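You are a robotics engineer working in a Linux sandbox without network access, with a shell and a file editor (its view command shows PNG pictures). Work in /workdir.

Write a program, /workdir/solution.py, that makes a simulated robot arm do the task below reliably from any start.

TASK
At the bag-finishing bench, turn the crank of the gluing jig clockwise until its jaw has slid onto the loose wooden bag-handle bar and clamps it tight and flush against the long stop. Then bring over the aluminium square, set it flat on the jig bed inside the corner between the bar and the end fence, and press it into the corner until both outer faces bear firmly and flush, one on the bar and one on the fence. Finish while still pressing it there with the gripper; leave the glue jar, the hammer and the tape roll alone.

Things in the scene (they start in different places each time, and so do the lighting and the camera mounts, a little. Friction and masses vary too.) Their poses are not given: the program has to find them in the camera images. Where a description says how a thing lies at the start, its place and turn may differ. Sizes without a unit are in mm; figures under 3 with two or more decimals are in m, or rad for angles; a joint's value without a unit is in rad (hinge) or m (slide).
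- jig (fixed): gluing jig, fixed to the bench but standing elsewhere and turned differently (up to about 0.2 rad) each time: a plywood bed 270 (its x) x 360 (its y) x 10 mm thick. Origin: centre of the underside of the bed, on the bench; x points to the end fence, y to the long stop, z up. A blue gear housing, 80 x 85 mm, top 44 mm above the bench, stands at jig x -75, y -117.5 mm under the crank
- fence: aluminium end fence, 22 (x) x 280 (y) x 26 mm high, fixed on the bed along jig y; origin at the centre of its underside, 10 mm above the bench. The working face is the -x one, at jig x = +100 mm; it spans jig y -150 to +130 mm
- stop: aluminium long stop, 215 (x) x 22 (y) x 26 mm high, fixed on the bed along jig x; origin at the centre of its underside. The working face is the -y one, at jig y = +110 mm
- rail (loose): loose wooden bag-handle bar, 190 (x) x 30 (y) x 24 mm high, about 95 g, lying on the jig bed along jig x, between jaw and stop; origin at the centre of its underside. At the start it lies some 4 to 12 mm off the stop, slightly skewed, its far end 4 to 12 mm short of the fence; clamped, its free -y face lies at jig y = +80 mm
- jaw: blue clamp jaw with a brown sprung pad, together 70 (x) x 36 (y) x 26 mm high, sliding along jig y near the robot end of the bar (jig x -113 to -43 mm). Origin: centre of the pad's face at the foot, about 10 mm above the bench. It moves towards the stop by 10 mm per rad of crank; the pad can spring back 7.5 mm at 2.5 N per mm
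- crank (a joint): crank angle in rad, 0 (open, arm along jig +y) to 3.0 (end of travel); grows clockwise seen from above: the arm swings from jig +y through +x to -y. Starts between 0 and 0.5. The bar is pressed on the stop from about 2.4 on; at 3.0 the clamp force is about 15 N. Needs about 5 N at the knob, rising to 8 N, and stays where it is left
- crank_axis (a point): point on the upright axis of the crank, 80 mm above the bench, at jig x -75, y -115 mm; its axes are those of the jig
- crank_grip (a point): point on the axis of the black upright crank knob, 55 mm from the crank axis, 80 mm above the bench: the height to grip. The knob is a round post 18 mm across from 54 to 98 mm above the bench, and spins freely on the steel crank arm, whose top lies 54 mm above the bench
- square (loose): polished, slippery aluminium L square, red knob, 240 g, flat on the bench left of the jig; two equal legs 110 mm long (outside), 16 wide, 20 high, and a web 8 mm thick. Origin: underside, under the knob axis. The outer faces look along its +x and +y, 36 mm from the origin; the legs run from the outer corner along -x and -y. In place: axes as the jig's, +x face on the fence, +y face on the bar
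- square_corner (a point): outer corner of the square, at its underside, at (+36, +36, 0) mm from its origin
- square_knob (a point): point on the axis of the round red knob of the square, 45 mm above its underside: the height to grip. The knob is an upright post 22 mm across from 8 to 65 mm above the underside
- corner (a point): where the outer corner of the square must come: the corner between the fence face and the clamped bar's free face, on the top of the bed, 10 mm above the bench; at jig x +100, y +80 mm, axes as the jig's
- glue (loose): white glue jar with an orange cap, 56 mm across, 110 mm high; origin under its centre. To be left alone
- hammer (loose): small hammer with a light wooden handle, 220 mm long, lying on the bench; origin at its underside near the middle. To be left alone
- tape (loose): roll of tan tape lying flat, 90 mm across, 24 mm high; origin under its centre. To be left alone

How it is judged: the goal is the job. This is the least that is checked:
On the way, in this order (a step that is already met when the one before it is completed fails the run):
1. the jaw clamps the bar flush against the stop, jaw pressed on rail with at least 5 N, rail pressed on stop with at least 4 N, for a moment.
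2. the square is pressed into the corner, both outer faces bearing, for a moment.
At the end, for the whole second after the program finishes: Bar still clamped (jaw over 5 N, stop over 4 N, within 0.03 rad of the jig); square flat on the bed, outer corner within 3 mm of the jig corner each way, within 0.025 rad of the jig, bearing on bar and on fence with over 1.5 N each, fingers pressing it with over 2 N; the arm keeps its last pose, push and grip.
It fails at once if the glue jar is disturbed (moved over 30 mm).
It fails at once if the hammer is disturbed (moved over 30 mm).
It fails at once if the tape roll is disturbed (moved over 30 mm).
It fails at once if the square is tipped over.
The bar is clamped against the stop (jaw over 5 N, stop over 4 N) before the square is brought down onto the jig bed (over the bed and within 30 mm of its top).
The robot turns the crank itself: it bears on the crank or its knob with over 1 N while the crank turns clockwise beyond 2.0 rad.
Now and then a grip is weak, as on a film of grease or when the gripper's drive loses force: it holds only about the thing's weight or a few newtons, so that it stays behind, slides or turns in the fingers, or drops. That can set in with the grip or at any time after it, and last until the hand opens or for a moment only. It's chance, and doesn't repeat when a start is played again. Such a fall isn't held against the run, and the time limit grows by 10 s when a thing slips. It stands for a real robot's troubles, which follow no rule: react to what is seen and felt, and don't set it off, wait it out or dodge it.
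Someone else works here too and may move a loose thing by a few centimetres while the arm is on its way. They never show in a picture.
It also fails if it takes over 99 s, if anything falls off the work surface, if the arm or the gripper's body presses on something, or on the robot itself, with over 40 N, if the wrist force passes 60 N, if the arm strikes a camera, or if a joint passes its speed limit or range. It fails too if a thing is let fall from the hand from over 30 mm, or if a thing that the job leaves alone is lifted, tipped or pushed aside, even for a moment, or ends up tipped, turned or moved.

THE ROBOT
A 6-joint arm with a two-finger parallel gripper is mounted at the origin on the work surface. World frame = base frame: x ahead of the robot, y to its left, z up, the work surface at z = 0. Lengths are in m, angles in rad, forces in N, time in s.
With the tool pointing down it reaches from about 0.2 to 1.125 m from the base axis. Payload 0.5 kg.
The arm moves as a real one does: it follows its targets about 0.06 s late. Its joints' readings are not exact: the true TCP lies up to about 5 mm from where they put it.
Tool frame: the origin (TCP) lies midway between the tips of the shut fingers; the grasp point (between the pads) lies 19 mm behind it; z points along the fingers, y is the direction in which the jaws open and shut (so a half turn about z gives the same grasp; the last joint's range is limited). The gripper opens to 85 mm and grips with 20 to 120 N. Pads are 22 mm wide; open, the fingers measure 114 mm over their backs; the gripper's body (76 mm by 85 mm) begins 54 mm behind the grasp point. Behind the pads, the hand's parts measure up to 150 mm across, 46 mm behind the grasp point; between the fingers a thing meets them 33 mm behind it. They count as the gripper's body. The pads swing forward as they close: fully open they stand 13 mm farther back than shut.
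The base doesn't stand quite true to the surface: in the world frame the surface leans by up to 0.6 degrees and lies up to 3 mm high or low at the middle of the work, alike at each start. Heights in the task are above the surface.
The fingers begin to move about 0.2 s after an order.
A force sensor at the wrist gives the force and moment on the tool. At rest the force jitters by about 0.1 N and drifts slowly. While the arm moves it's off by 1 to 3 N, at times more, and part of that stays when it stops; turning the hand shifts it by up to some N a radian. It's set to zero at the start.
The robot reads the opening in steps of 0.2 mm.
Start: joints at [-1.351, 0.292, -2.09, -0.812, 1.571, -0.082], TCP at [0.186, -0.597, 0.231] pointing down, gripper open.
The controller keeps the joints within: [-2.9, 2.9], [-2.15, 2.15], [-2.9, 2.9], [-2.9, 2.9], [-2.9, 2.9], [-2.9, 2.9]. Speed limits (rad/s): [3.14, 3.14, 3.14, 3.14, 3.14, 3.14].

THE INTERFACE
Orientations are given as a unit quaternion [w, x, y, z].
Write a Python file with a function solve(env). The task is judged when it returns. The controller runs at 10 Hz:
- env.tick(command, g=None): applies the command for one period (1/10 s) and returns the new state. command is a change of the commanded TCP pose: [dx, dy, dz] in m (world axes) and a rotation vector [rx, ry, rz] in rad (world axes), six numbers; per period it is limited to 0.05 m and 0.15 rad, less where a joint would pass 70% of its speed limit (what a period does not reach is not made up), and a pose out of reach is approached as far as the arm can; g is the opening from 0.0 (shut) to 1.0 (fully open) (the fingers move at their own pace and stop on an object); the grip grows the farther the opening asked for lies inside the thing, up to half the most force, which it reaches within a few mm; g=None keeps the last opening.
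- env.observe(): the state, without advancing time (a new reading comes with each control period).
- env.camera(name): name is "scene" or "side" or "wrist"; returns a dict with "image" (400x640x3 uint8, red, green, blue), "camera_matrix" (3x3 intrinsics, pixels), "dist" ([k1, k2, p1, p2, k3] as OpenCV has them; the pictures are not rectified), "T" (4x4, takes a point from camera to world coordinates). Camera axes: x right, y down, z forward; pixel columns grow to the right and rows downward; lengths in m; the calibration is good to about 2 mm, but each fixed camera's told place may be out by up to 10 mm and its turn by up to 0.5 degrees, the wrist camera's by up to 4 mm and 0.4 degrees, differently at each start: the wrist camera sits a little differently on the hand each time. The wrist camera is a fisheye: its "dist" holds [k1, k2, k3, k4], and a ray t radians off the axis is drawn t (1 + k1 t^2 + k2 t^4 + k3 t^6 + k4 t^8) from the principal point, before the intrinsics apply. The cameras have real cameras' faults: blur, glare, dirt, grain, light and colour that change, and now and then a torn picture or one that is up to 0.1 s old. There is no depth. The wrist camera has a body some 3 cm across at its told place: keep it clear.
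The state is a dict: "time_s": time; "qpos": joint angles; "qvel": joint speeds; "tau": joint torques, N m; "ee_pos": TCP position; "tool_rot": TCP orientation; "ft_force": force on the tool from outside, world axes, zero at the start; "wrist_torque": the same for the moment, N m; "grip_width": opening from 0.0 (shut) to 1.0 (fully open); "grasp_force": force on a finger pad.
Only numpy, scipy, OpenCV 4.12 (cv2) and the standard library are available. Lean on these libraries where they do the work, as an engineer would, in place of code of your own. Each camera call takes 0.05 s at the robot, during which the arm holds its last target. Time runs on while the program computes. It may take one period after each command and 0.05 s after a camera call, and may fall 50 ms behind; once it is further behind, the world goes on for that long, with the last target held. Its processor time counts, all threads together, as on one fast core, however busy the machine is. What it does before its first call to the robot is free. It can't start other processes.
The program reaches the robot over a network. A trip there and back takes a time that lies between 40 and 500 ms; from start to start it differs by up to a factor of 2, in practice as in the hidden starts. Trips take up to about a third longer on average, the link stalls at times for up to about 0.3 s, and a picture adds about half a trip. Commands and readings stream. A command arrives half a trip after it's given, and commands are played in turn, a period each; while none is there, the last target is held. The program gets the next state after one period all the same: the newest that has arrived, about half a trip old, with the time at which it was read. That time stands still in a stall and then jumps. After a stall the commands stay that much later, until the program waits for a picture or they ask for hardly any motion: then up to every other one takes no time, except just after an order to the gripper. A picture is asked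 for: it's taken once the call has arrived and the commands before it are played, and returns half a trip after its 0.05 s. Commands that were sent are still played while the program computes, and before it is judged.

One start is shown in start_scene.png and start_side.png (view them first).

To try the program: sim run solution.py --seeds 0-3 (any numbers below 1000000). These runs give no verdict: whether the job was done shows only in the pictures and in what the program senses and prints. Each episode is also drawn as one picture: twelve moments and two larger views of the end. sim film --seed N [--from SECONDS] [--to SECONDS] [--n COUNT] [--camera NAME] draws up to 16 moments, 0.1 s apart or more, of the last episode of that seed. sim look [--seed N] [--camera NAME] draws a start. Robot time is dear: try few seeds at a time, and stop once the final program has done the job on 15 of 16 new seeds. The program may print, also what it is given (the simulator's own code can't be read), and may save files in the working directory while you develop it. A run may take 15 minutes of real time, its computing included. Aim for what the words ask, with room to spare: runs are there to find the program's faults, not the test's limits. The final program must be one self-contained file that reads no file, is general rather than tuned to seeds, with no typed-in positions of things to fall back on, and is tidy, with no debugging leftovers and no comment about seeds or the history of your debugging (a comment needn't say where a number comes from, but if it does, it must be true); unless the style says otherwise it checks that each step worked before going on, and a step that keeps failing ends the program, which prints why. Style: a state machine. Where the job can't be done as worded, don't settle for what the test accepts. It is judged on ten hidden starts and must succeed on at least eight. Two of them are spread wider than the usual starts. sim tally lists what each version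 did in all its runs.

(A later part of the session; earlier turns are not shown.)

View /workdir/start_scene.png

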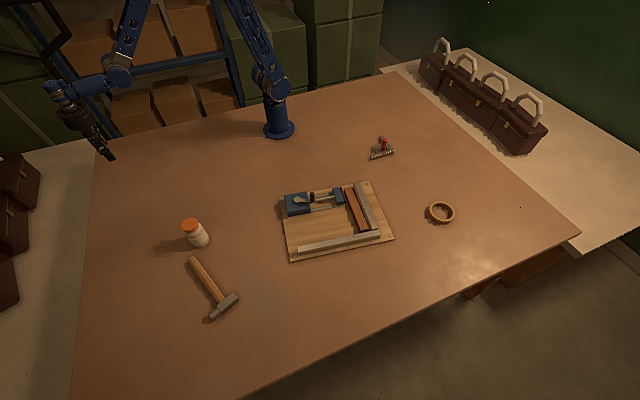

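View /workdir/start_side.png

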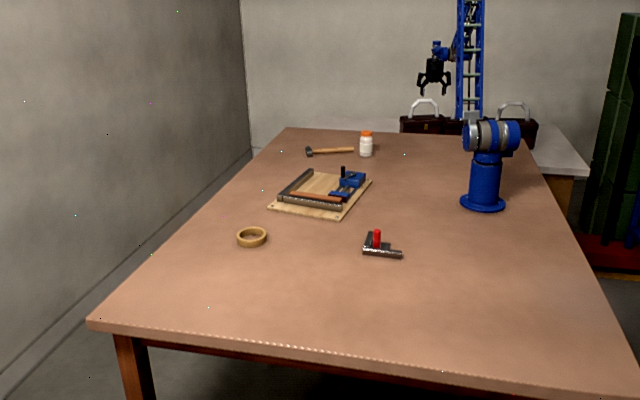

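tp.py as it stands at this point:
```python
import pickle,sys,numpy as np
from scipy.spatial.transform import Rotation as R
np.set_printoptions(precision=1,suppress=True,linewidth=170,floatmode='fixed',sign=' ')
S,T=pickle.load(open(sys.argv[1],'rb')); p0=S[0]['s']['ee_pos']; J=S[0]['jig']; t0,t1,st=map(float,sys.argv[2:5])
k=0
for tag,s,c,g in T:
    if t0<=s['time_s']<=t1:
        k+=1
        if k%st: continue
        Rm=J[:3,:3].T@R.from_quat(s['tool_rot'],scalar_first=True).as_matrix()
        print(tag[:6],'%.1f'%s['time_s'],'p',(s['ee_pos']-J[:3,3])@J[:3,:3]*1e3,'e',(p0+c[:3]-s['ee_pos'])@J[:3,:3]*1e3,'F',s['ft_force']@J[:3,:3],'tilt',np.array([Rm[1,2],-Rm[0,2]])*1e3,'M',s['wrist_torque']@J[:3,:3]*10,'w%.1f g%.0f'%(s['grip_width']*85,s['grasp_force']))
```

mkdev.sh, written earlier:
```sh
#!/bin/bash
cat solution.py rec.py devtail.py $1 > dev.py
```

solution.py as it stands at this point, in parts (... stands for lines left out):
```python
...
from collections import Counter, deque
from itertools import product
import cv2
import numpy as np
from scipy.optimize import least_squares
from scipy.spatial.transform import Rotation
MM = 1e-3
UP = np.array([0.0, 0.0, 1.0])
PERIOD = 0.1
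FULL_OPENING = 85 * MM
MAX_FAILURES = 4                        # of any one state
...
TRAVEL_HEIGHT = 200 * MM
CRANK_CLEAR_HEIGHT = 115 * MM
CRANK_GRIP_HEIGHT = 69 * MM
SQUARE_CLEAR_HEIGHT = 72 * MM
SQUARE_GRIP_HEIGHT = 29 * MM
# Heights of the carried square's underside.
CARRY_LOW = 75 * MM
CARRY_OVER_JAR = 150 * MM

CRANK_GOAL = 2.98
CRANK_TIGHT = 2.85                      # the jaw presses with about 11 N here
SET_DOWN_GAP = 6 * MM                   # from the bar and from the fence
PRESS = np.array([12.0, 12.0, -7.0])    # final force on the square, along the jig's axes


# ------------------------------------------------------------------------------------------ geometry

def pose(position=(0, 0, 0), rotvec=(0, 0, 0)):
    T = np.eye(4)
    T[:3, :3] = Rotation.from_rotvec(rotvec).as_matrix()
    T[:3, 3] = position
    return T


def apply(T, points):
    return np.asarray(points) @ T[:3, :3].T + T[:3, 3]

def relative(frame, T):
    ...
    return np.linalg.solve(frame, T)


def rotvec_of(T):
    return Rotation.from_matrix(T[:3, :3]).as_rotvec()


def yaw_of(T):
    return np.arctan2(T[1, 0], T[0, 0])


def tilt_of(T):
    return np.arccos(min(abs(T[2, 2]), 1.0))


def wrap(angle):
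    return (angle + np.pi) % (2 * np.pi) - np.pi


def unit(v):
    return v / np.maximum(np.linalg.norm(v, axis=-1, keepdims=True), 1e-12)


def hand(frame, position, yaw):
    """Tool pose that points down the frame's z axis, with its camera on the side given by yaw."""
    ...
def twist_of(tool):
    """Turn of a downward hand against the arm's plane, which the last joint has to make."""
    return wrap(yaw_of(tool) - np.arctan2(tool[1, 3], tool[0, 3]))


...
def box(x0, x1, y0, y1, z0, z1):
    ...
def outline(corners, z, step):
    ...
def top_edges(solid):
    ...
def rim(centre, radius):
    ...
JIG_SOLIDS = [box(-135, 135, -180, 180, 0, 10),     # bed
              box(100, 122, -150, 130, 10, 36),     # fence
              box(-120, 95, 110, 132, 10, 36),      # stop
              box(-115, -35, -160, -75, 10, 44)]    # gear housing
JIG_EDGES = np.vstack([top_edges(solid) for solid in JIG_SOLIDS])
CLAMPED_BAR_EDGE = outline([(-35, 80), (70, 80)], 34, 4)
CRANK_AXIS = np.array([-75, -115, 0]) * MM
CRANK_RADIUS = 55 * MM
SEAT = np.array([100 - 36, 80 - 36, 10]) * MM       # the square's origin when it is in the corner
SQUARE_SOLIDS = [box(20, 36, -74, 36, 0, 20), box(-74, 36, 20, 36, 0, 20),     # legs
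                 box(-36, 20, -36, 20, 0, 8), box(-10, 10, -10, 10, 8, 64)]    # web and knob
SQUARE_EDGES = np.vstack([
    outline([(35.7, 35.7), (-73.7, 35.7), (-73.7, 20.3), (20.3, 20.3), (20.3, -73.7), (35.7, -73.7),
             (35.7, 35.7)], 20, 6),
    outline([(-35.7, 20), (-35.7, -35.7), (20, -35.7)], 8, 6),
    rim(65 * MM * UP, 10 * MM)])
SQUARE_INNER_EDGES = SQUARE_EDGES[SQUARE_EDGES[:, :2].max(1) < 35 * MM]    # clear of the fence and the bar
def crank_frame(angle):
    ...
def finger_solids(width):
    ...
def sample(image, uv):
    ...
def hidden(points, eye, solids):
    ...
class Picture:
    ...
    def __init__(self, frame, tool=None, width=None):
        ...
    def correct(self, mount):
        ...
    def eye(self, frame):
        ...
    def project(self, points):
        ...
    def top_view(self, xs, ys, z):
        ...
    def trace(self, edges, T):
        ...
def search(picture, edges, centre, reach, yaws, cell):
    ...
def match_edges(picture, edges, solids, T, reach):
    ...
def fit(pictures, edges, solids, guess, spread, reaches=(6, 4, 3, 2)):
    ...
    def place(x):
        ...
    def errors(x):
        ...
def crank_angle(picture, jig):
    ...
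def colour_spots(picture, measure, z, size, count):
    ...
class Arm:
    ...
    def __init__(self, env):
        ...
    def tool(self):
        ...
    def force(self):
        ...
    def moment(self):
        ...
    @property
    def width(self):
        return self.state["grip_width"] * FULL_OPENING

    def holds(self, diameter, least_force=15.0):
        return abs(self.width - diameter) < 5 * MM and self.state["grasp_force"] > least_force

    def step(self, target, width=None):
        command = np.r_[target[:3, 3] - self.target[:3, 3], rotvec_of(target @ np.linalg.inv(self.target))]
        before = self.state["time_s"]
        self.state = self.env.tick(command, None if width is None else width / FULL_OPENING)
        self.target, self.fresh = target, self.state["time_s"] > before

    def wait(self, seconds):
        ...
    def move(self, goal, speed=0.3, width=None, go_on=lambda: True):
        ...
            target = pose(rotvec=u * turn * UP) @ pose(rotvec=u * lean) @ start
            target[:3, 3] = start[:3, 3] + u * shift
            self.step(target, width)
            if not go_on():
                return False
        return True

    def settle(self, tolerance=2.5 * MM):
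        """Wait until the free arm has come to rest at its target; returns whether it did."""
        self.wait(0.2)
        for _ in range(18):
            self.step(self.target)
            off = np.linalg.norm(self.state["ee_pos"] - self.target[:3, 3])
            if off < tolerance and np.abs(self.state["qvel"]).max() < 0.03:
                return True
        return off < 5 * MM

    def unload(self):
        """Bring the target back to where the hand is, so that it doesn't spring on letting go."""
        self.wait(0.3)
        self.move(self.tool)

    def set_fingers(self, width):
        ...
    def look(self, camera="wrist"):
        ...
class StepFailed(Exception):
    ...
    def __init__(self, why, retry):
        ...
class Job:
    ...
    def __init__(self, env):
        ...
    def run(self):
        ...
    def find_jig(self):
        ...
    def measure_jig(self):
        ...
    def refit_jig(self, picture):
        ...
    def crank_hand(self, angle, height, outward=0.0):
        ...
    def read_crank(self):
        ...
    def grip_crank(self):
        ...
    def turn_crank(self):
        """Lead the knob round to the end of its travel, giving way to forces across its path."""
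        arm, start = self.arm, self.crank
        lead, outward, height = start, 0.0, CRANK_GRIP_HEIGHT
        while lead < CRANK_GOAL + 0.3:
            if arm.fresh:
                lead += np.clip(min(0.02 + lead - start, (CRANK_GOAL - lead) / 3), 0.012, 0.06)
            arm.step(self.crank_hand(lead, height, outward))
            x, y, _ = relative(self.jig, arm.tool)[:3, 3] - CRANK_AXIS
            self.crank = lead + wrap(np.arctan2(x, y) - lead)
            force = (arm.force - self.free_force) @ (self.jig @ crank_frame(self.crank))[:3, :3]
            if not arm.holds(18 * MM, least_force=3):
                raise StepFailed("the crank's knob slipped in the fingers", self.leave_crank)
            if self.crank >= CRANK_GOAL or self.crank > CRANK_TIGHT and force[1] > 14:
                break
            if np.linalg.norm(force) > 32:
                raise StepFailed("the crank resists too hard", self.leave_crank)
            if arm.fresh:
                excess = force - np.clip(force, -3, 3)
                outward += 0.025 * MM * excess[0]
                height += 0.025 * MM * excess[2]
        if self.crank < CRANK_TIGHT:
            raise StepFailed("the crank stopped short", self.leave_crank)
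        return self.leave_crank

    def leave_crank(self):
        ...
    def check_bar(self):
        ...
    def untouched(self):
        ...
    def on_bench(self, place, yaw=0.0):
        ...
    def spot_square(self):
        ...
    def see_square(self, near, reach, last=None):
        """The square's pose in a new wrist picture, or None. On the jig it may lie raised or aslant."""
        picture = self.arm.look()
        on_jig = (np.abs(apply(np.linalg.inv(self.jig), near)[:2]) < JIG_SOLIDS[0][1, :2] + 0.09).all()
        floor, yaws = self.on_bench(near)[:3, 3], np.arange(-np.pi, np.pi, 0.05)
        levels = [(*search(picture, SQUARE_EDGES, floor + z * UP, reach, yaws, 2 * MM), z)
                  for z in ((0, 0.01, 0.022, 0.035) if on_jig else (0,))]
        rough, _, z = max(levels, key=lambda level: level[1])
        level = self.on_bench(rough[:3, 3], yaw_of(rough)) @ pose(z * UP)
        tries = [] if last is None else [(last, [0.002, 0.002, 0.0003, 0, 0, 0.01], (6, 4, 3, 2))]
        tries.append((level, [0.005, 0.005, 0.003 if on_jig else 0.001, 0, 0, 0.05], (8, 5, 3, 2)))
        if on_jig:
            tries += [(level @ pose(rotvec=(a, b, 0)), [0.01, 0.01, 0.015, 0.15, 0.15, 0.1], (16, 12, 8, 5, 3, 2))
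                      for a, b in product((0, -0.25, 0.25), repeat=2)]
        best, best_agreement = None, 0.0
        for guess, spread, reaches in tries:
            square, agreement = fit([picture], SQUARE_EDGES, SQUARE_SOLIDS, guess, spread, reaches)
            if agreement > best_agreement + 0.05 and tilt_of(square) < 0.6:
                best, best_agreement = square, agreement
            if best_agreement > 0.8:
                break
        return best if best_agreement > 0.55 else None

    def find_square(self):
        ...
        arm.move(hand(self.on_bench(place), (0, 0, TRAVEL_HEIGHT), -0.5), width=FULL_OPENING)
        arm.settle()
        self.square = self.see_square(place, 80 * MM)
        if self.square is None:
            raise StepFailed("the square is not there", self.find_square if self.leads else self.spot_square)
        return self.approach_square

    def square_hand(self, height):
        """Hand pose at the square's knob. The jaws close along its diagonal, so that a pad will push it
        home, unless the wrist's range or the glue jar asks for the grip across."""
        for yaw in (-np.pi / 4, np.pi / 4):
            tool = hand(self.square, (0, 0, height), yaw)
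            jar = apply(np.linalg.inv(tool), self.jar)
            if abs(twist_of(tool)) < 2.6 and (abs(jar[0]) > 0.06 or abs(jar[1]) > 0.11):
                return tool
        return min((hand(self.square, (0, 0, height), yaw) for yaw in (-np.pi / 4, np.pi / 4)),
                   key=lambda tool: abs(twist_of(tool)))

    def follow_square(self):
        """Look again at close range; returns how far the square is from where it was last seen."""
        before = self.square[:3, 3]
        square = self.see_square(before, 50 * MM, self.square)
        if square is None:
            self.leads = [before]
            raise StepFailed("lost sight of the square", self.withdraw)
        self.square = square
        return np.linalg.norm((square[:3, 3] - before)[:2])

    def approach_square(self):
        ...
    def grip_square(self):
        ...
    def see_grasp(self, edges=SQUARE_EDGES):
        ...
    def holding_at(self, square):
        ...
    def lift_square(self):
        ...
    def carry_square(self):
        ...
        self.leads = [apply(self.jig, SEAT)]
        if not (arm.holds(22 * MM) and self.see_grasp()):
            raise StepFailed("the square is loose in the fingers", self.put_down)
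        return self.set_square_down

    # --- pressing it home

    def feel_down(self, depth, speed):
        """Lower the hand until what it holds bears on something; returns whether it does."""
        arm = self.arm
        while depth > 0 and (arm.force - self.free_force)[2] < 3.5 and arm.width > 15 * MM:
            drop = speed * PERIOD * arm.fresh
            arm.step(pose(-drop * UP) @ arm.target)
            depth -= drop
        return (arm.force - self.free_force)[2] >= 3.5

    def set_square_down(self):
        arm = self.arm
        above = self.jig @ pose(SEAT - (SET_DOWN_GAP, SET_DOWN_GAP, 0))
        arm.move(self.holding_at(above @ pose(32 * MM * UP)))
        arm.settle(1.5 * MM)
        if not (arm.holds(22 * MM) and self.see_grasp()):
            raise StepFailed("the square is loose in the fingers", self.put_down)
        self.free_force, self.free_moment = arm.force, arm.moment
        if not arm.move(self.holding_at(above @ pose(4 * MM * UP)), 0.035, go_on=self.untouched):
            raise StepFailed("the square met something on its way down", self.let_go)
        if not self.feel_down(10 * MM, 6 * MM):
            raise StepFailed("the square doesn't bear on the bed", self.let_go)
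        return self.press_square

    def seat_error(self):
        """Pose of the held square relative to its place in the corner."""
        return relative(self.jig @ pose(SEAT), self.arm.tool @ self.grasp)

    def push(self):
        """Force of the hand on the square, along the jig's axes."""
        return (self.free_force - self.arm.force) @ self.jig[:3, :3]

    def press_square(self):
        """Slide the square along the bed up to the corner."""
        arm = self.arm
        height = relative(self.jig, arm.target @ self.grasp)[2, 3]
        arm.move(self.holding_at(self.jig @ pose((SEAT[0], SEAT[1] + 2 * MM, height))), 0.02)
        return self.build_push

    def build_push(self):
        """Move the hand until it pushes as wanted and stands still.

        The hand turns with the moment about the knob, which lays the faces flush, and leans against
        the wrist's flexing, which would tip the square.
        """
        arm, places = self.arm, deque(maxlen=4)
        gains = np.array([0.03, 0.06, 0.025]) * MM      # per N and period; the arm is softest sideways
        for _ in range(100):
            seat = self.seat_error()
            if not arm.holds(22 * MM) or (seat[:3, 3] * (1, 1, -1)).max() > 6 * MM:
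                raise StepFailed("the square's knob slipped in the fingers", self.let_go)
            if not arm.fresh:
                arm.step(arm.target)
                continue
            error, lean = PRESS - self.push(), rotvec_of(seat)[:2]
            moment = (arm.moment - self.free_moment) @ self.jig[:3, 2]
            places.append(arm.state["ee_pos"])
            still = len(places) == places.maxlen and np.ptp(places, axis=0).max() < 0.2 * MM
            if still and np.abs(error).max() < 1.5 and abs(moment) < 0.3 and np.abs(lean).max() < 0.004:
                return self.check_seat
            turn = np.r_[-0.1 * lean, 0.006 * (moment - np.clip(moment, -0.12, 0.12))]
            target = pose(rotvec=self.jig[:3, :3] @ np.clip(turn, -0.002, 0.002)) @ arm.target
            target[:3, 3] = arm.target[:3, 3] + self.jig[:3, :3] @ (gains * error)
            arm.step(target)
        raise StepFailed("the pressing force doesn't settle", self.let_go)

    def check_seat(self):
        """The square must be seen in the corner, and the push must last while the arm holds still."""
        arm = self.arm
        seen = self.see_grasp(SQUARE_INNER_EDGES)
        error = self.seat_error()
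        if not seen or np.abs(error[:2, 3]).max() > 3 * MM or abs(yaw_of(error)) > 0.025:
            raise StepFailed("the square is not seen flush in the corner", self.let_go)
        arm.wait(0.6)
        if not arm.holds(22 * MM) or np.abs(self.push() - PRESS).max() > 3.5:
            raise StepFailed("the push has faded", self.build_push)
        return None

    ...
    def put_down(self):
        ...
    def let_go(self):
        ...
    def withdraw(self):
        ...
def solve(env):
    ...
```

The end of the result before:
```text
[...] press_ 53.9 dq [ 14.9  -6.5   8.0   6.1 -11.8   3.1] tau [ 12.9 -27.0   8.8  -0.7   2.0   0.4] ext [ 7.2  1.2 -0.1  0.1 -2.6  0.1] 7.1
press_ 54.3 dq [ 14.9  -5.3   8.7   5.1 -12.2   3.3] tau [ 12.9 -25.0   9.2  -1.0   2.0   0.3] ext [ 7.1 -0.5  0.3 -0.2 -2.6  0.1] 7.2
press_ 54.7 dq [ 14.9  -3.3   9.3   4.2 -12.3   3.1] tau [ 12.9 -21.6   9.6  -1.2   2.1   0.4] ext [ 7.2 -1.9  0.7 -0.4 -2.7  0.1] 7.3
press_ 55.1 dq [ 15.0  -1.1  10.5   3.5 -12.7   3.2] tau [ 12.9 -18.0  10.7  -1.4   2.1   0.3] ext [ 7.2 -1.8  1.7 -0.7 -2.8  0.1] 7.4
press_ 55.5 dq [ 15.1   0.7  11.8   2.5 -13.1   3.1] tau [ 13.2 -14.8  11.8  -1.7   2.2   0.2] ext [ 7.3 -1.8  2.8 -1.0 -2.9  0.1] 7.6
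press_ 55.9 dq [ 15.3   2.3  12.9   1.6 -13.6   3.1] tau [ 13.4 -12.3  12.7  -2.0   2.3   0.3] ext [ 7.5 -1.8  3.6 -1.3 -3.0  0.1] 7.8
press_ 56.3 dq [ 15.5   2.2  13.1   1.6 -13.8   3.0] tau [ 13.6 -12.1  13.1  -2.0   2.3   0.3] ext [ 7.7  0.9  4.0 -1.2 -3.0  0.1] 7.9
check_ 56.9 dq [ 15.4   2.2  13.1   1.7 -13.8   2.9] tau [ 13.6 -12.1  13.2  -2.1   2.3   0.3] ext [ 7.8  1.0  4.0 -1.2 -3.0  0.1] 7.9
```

```bash
cd /workdir; cat > edlib.py <<'E'
s=open('solution.py').read()
def rep(a,b):
    global s
    assert s.count(a)==1,(s.count(a),a)
    s=s.replace(a,b)
def between(a,b,new):
    global s
    i=s.index(a); j=s.index(b,i); s=s[:i]+new+s[j:]
def save(): open('solution.py','w').write(s)
E
cat > ed2.py <<'E'
from edlib import *
rep('''along the jig's axes

''','''along the jig's axes
PRESS_TOLERANCE = np.array([2.5, 2.5, 4.5])

# The arm, as measured from its own readings.
SHOULDER_HEIGHT, UPPER_ARM, FOREARM, HAND_LENGTH, HAND_OFFSET = 0.242, 0.557, 0.459, 0.212, 0.051
JOINT_STIFFNESS = np.array([1200, 1650, 720, 300, 180, 90])     # N m per rad
JOINT_FRICTION = np.array([4.8, 9.0, 5.0, 1.5, 0.5, 0.25])      # N m

''')
rep('''    return wrap(yaw_of(tool) - np.arctan2(tool[1, 3], tool[0, 3]))''','''    x, y = tool[:2, 3]
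    return wrap(yaw_of(tool) - np.arctan2(y, x) + HAND_OFFSET / np.hypot(x, y))''')
rep('''    def step(self, target''','''    def jacobian(self):
        """Shift of the TCP and turn of the downward hand (rows) for each joint's turn (columns)."""
        q, tcp, down = self.state["qpos"], self.tool[:3, 3], self.tool[:3, 2]
        ahead = np.array([np.cos(q[0]), np.sin(q[0]), 0])
        side = np.cross(UP, ahead)
        shoulder = SHOULDER_HEIGHT * UP
        elbow = shoulder + UPPER_ARM * (np.sin(q[1]) * ahead + np.cos(q[1]) * UP)
        wrist = elbow + FOREARM * (np.sin(q[1] - q[2]) * ahead + np.cos(q[1] - q[2]) * UP)
        origins = np.array([shoulder, shoulder, elbow, wrist, tcp - HAND_LENGTH * down, tcp])
        axes = np.array([UP, side, side, side, ahead, down])
        return np.c_[np.cross(axes, tcp - origins), axes].T

    def push_towards(self, wrench, lacking):
        """One period of force control. wrench is what the hand exerts at the TCP, lacking is what to add.

        Each joint's target winds up by a share of the torque it lacks. A joint that friction holds
        still is first wound quickly to near the point where it gives.
        """
        jacobian = self.jacobian()
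        needed = jacobian.T @ lacking
        way = np.sign(needed) * (np.abs(needed) > 0.15 * JOINT_FRICTION)
        wound = JOINT_STIFFNESS * np.linalg.solve(jacobian, difference(self.target, self.tool))
        slack = np.maximum(0.6 * JOINT_FRICTION - way * (wound - jacobian.T @ wrench), 0)
        change = jacobian @ ((0.11 * needed + 0.3 * way * slack) / JOINT_STIFFNESS)
        target = pose(rotvec=change[3:]) @ self.target
        target[:3, 3] = self.target[:3, 3] + change[:3]
        self.step(target)

    def step(self, target''')
rep('''        command = np.r_[target[:3, 3] - self.target[:3, 3], rotvec_of(target @ np.linalg.inv(self.target))]
        before = self.state["time_s"]
        self.state = self.env.tick(command, None''','''        before = self.state["time_s"]
        self.state = self.env.tick(difference(target, self.target), None''')
rep('''def yaw_of(T):''','''def difference(T, start):
    """Shift and rotation vector, in world axes, that lead from pose start to pose T."""
    return np.r_[T[:3, 3] - start[:3, 3], rotvec_of(T @ np.linalg.inv(start))]


def yaw_of(T):''')
rep('''def unit(v):''','''def beyond(value, limit):
    """The part of value that lies outside plus and minus limit."""
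    return value - np.clip(value, -limit, limit)


def unit(v):''')
rep("excess = force - np.clip(force, -3, 3)","excess = beyond(force, 3)")
between("    def settle(","    def unload",'''    def settle(self, tolerance=3 * MM):
        """Wait a while for the free arm to come to rest at its target; the tolerance is sideways."""
        self.wait(0.2)
        for _ in range(15):
            self.step(self.target)
            off = self.state["ee_pos"] - self.target[:3, 3]
            if np.hypot(*off[:2]) < tolerance and abs(off[2]) < 5 * MM and np.abs(self.state["qvel"]).max() < 0.03:
                return

''')
between("    def square_hand(","    def follow_square",'''    def square_hand(self, height):
        """Hand pose at the square's knob. The jaws close along its diagonal, so that a pad will push it
        home, unless the wrist's range or the glue jar asks for the grip across."""
        def drawbacks(yaw):
            tool, seated = hand(self.square, (0, 0, height), yaw), hand(self.jig, SEAT, yaw)
            jar = apply(np.linalg.inv(tool), self.jar)
            return max(abs(twist_of(tool)), abs(twist_of(seated))) > 2.8, abs(jar[0]) < 0.06 and abs(jar[1]) < 0.11

        return hand(self.square, (0, 0, height), min(np.array([-1, 3, 1]) * np.pi / 4, key=drawbacks))

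''')
rep('''        return best if best_agreement > 0.55 else None
''','''        if best_agreement < 0.55:
            return None
        lying = relative(self.jig, best)
        return self.jig @ pose(lying[:3, 3], yaw_of(lying) * UP) if tilt_of(lying) < 0.04 else best
''')
between("    def feel_down(","    def set_square_down",'''    def feel_down(self, depth, speed):
        """Lower the hand until what it holds bears on something; returns whether it does."""
        arm = self.arm
        while depth > 0 and arm.width > 15 * MM:
            drop = speed * PERIOD * arm.fresh
            arm.step(pose(-drop * UP) @ arm.target)
            depth -= drop
            if self.push()[2] < -2.5:
                return True
        return False

''')
rep("above @ pose(4 * MM * UP)), 0.035","above @ pose(3 * MM * UP)), 0.04")
rep("self.feel_down(10 * MM, 6 * MM)","self.feel_down(12 * MM, 4 * MM)")
between("    def press_square(","    def check_seat",'''    def press_square(self):
        """Slide the square along the bed up to the corner."""
        arm = self.arm
        height = relative(self.jig, arm.target @ self.grasp)[2, 3]
        arm.move(self.holding_at(self.jig @ pose((*SEAT[:2], height + 0.5 * MM))), 0.02)
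        return self.build_push

    def build_push(self):
        """Build up the push until it is as wanted and the hand stands still.

        The hand gives way to the moment about the knob, which lays the faces flush, and keeps upright,
        which leaves the square flat.
        """
        arm, axes, places = self.arm, self.jig[:3, :3], deque(maxlen=5)
        farthest = np.array([4.5 * MM, 4.5 * MM, 3 * MM - self.seat_error()[2, 3]])
        lever = -15 * MM * UP           # from the TCP to where the faces bear
        for _ in range(100):
            seat = self.seat_error()
            if not arm.holds(22 * MM) or (seat[:3, 3] * (1, 1, -1) > farthest).any():
                raise StepFailed("the square's knob slipped in the fingers", self.let_go)
            if not arm.fresh:
                arm.step(arm.target)
                continue
            force, lean = self.push(), rotvec_of(seat)[:2]
            twist = (self.free_moment - arm.moment) @ axes[:, 2]
            places.append(arm.state["ee_pos"])
            still = len(places) == places.maxlen and np.ptp(places, axis=0).max() < 0.25 * MM
            if still and (abs(PRESS - force) < PRESS_TOLERANCE).all() and abs(twist) < 0.3 and max(abs(lean)) < 0.008:
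                return self.check_seat
            lacking = beyond(PRESS - force, PRESS_TOLERANCE / 3)
            moment = np.cross(lever, force) + twist * UP
            lacking_moment = np.cross(lever, lacking) - np.r_[100 * beyond(lean, 0.003), beyond(twist, 0.1)]
            arm.push_towards(np.r_[axes @ force, axes @ moment], np.r_[axes @ lacking, axes @ lacking_moment])
        raise StepFailed("the pressing force doesn't settle", self.let_go)

''')
rep("np.abs(self.push() - PRESS).max() > 3.5:","(abs(self.push() - PRESS) > PRESS_TOLERANCE + 1).any():")
save()
E
python3 ed2.py; ./mkdev.sh; sim run dev.py --seeds 5-6; python3 tp.py data/d_94640.pkl 42 58 2
```

```text
seed 5: ran (70.91 s, 1.63 s of it while the program computed)
  peaks (forces smoothed over 0.04 s; joint_speed as a share of its limit): {'wrist_N': 20.96, 'joint_speed': 0.37}
  printed:
     8.4 measure_jig  jig 0.96[-2.3  1.   1.5  8.9]
     10.3 read_crank  jig 1.00[ 0.1 -0.8 -0.1 -0. ] | crank 0.050 0.81
     20.8 turn_crank 2.981 
     24.3 read_crank  jig 1.00[ 0.4 -0.3  0.  -0. ] | crank 2.938 0.83
     27.1 check_bar  jig 0.98[ 0.2  1.4 -0.  -0. ] | bar 1.00[-0.   0.8  0.  -6. ]
     27.3 spot_square jar [658. 376.] leads [array([562., 256.]), array([270.,  40.])] 
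     29.8 find_square  sq 1.00[ 0.1  1.3  0.2 16.7]
     35.2 approach_square  sq 0.99[ 0.4  0.1 -2.2 -0.2]
     38.5 grip_square yaw -2.42 at [-45.5 350.9  -1.5] sq 0.98[-0.   0.1  0.5  4.2]
     39.6 lift_square  sq 1.00[ 0.6 -0.2 -0.1 -5.7]
     46.2 carry_square  sq 0.91[-1.5  0.4 -4.9 -0.2]
     51.7 set_square_down err [-5.8 -6.7 -6.6] rot [-2.4 -2.4  0.4] push [ 0.3  0.7 -3.4] Mz 0.04 sq 0.89[-0.   0.  -0.6  1.3]
     52.5 press_square err [-2.5 -3.  -7.3] rot [-2.4 -3.2 -0.5] push [ 2.   2.  -7.9] Mz 0.15 
     54.5 build_push err [-1.2  0.3 -7.3] rot [ 0.2 -3.5  0.4] push [10.   9.6 -4.6] Mz -0.16 
     55.0 check_seat err [-1.2  0.3 -7.3] rot [ 0.2 -3.5  0.3] push [10.1 10.  -4.6] Mz -0.17 sqi 1.00[ 1.6 -0.2  6.7 -0.2] | sqi 1.00[ 1.6 -0.2  6.6 -0.1]
    55.0 s, check_seat: the square is not seen flush in the corner
     58.7 find_square  sq 0.95[-0.6 -0.  -1.3 -0. ]
     60.5 approach_square  sq 0.90[ 0.3  0.2  0.3 -0.9]
     63.9 grip_square yaw -0.09 at [63.7 44.   8.7] sq 0.98[-0.2 -0.1 -0.3  0.2]
     64.1 press_square err [-0.3 -0.3 -1.1] rot [-0.5 -0.9 -1.2] push [ 0.6 -1.2 -4.5] Mz -0.03 
     68.6 build_push err [-0.1  0.  -1. ] rot [-1.4 -2.   0.1] push [12.3 11.4 -6.3] Mz -0.10 
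     69.4 check_seat err [ 0.4  0.1 -0.7] rot [-1.5 -2.   0.3] push [12.2 11.4 -6.3] Mz -0.10 sqi 1.00[0.6 0.1 0.4 0.1]
    Done at 69.4 s: the bar is clamped and the square is pressed home.
    saved data/d_01910.pkl
seed 6: ran (49.82 s, 1.0 s of it while the program computed)
  peaks (forces smoothed over 0.04 s; joint_speed as a share of its limit): {'wrist_N': 17.82, 'joint_speed': 0.36}
  printed:
     8.2 measure_jig  jig 0.96[1.3 1.4 4.8 8.2]
     10.0 read_crank  jig 1.00[-0.5 -0.7  0.  -0. ] | crank 0.338 0.77
     20.4 turn_crank 3.003 
     23.8 read_crank  jig 0.96[ 0.  -0.1  0.   0. ] | crank 3.000 0.83
     26.4 check_bar  jig 0.99[ 0.6  0.9 -0.3 -0. ] | bar 1.00[-0.   0.7  0.  -1.9]
     26.6 spot_square jar [654. 440.] leads [array([430., 308.]), array([634., 472.])] 
     29.1 find_square  sq 0.97[ -0.5  -2.2   0.3 -11.6]
     32.6 approach_square  sq 0.95[-0.2 -0.  -1.5 -6.3]
     35.7 grip_square yaw 2.29 at [-130.3  391.8    0. ] sq 0.98[0.3 0.3 1.2 0.9]
     36.8 lift_square  sq 0.98[ 0.2  0.2 -0.7 -1.7]
     41.4 carry_square  sq 0.95[-1.3  0.4 -1.2  4.4]
     45.5 set_square_down err [-5.8 -7.2 -1.6] rot [-2.  -2.3 -0.6] push [ 0.4  0.  -3.2] Mz 0.01 sq 0.98[ 0.5 -0.2  0.   6.6]
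     46.2 press_square err [-2.  -2.9 -1.7] rot [-3.5 -4.5 -1.3] push [ 1.1  1.5 -8. ] Mz 0.01 
     47.5 build_push err [-0.2 -0.  -1.6] rot [-1.9 -4.7  1.4] push [12.4 10.3 -8.3] Mz 0.11 
     48.4 check_seat err [ 0.1 -0.2 -0.2] rot [-2.  -4.7  4.8] push [12.3 11.2 -8.1] Mz 0.10 sqi 1.00[ 0.3 -0.1  1.4  3.4]
    Done at 48.4 s: the bar is clamped and the square is pressed home.
    saved data/d_94640.pkl
seed 5 drawn, picture: /workdir/pics/film_14_5.png
seed 6 drawn, picture: /workdir/pics/film_14_6.png
2 run
set_sq 42.2 p [ 59.3  37.5  73.2] e [-0.7  0.2 -0.3] F [-0.8  0.4 -1.8] tilt [-3.6 -3.3] M [ 0.1  0.5 -0.1] w20.2 g59
set_sq 42.6 p [ 58.5  37.3  72.8] e [ 0.1  0.4 -0.4] F [-0.6  0.2 -2.2] tilt [-3.5 -2.1] M [ 0.3  0.4 -0.1] w20.2 g59
set_sq 42.8 p [ 59.0  37.0  73.2] e [-0.5  0.8 -4.5] F [-0.3  0.4 -1.9] tilt [-3.9 -5.3] M [ 0.2  0.2 -0.2] w20.2 g59
set_sq 43.0 p [ 59.1  37.0  69.6] e [-0.7  0.8 -7.4] F [-0.5  0.1 -1.9] tilt [-4.0 -6.4] M [ 0.2  0.4 -0.2] w20.2 g59
set_sq 43.1 p [ 58.5  37.0  61.5] e [-0.3  0.8 -6.8] F [-0.4  0.2 -2.0] tilt [-3.7 -4.3] M [ 0.1  0.3 -0.2] w20.2 g59
set_sq 43.4 p [ 58.3  37.1  53.6] e [-0.1  0.8 -5.4] F [-0.5  0.1 -2.2] tilt [-3.6 -3.4] M [ 0.2  0.3 -0.1] w20.2 g59
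set_sq 43.5 p [ 58.1  37.1  47.6] e [-0.0  0.8 -3.1] F [-0.6  0.2 -2.2] tilt [-3.6 -3.2] M [ 0.2  0.2 -0.0] w20.2 g59
set_sq 43.6 p [ 58.1  37.1  46.6] e [-0.1  0.8 -3.1] F [-0.5  0.2 -2.3] tilt [-3.6 -3.2] M [ 0.0  0.1 -0.1] w20.2 g59
set_sq 44.0 p [ 58.3  37.1  44.7] e [-0.3  0.8 -1.6] F [-0.5  0.2 -1.9] tilt [-3.7 -4.3] M [ 0.2  0.2 -0.0] w20.2 g59
set_sq 44.1 p [ 58.3  37.1  44.4] e [-0.3  0.8 -2.0] F [-0.7  0.3 -1.8] tilt [-3.7 -4.2] M [ 0.2  0.3 -0.2] w20.2 g59
set_sq 44.4 p [ 58.2  37.1  43.0] e [-0.2  0.8 -1.5] F [-0.7  0.1 -2.2] tilt [-3.6 -3.6] M [ 0.2  0.3 -0.0] w20.2 g59
set_sq 44.6 p [ 58.2  37.1  42.3] e [-0.2  0.8 -1.6] F [-0.5  0.3 -2.0] tilt [-3.7 -3.7] M [ 0.2  0.3 -0.2] w20.2 g59
set_sq 44.8 p [ 58.3  37.1  41.6] e [-0.3  0.8 -1.7] F [-0.5  0.1 -2.0] tilt [-3.7 -3.8] M [ 0.2  0.3  0.0] w20.2 g59
set_sq 45.0 p [ 58.2  37.1  40.9] e [-0.2  0.8 -1.7] F [-0.5  0.2 -1.8] tilt [-3.6 -3.9] M [ 0.2  0.3 -0.0] w20.2 g59
set_sq 45.2 p [ 57.7  37.2  39.8] e [ 0.3  0.7 -1.4] F [-0.4  0.3 -1.8] tilt [-3.6 -3.0] M [ 0.1  0.4 -0.2] w20.2 g59
set_sq 45.4 p [ 57.9  37.2  39.1] e [ 0.1  0.8 -1.6] F [-0.4 -0.0 -1.1] tilt [-3.6 -3.4] M [ 0.0  0.8 -0.0] w20.2 g59
press_ 45.5 p [ 58.2  37.1  39.0] e [ 0.0  1.0 -1.8] F [-1.9  0.4  3.6] tilt [-3.8 -5.0] M [ 1.0  3.9 -0.1] w20.2 g59
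press_ 45.8 p [ 58.4  37.1  39.0] e [ 1.4  2.7 -1.7] F [-2.7  0.5  6.6] tilt [-3.9 -6.1] M [ 1.1  5.5 -0.1] w20.2 g60
press_ 46.0 p [ 58.8  38.1  39.0] e [ 3.4  4.0 -1.5] F [-2.0 -1.7  7.3] tilt [-5.4 -6.3] M [-2.4  4.2  0.2] w20.2 g60
press_ 46.1 p [ 60.8  40.3  39.0] e [ 3.0  3.4 -1.3] F [-2.1 -1.2  6.6] tilt [-5.3 -6.7] M [-1.5  4.3  0.2] w20.2 g60
build_ 46.4 p [ 62.5  42.2  39.0] e [ 3.0  2.2  0.2] F [-2.0 -1.4  6.0] tilt [-5.1 -6.5] M [-1.4  3.8  0.2] w20.2 g60
build_ 46.5 p [ 63.1  43.0  39.0] e [ 4.7  2.6  2.0] F [-1.0 -0.6  0.8] tilt [-5.0 -6.6] M [-0.2  2.6  0.2] w20.2 g59
build_ 46.8 p [ 63.5  44.2  39.1] e [ 5.7  2.6  2.6] F [-7.3 -3.0 -0.0] tilt [-3.6 -6.6] M [-5.6 13.8  1.4] w20.2 g59
build_ 47.0 p [ 63.5  44.2  39.0] e [ 6.4  3.9  2.0] F [-9.0 -5.0  0.6] tilt [-3.4 -6.6] M [-9.6 17.0  1.5] w20.2 g59
build_ 47.2 p [ 63.6  44.2  39.1] e [ 6.2  4.9  1.4] F [-10.7  -6.2   1.1] tilt [-3.2 -6.7] M [-11.9  20.2   1.5] w20.2 g59
build_ 47.4 p [ 63.6  44.3  39.1] e [ 5.9  5.7  1.2] F [-13.1  -8.9   6.5] tilt [-3.5 -6.7] M [-16.3  24.3   1.3] w20.2 g60
build_ 47.5 p [ 63.6  44.3  39.1] e [ 5.9  6.3  1.1] F [-13.1 -10.2   6.4] tilt [-3.6 -6.7] M [-18.5  24.4   1.3] w20.2 g60
check_ 47.9 p [ 63.6  44.3  39.1] e [ 5.9  6.3  1.1] F [-13.0 -11.0   6.3] tilt [-3.7 -6.7] M [-20.1  24.2   1.2] w20.2 g60
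check_ 48.2 p [ 63.5  44.3  39.0] e [ 5.9  6.3  1.1] F [-13.1 -11.1   6.3] tilt [-3.7 -6.6] M [-20.0  24.3   1.2] w20.2 g60
check_ 48.4 p [ 63.5  44.3  39.1] e [ 5.9  6.3  1.1] F [-13.0 -11.1   6.2] tilt [-3.7 -6.7] M [-20.1  24.2   1.3] w20.2 g60
```

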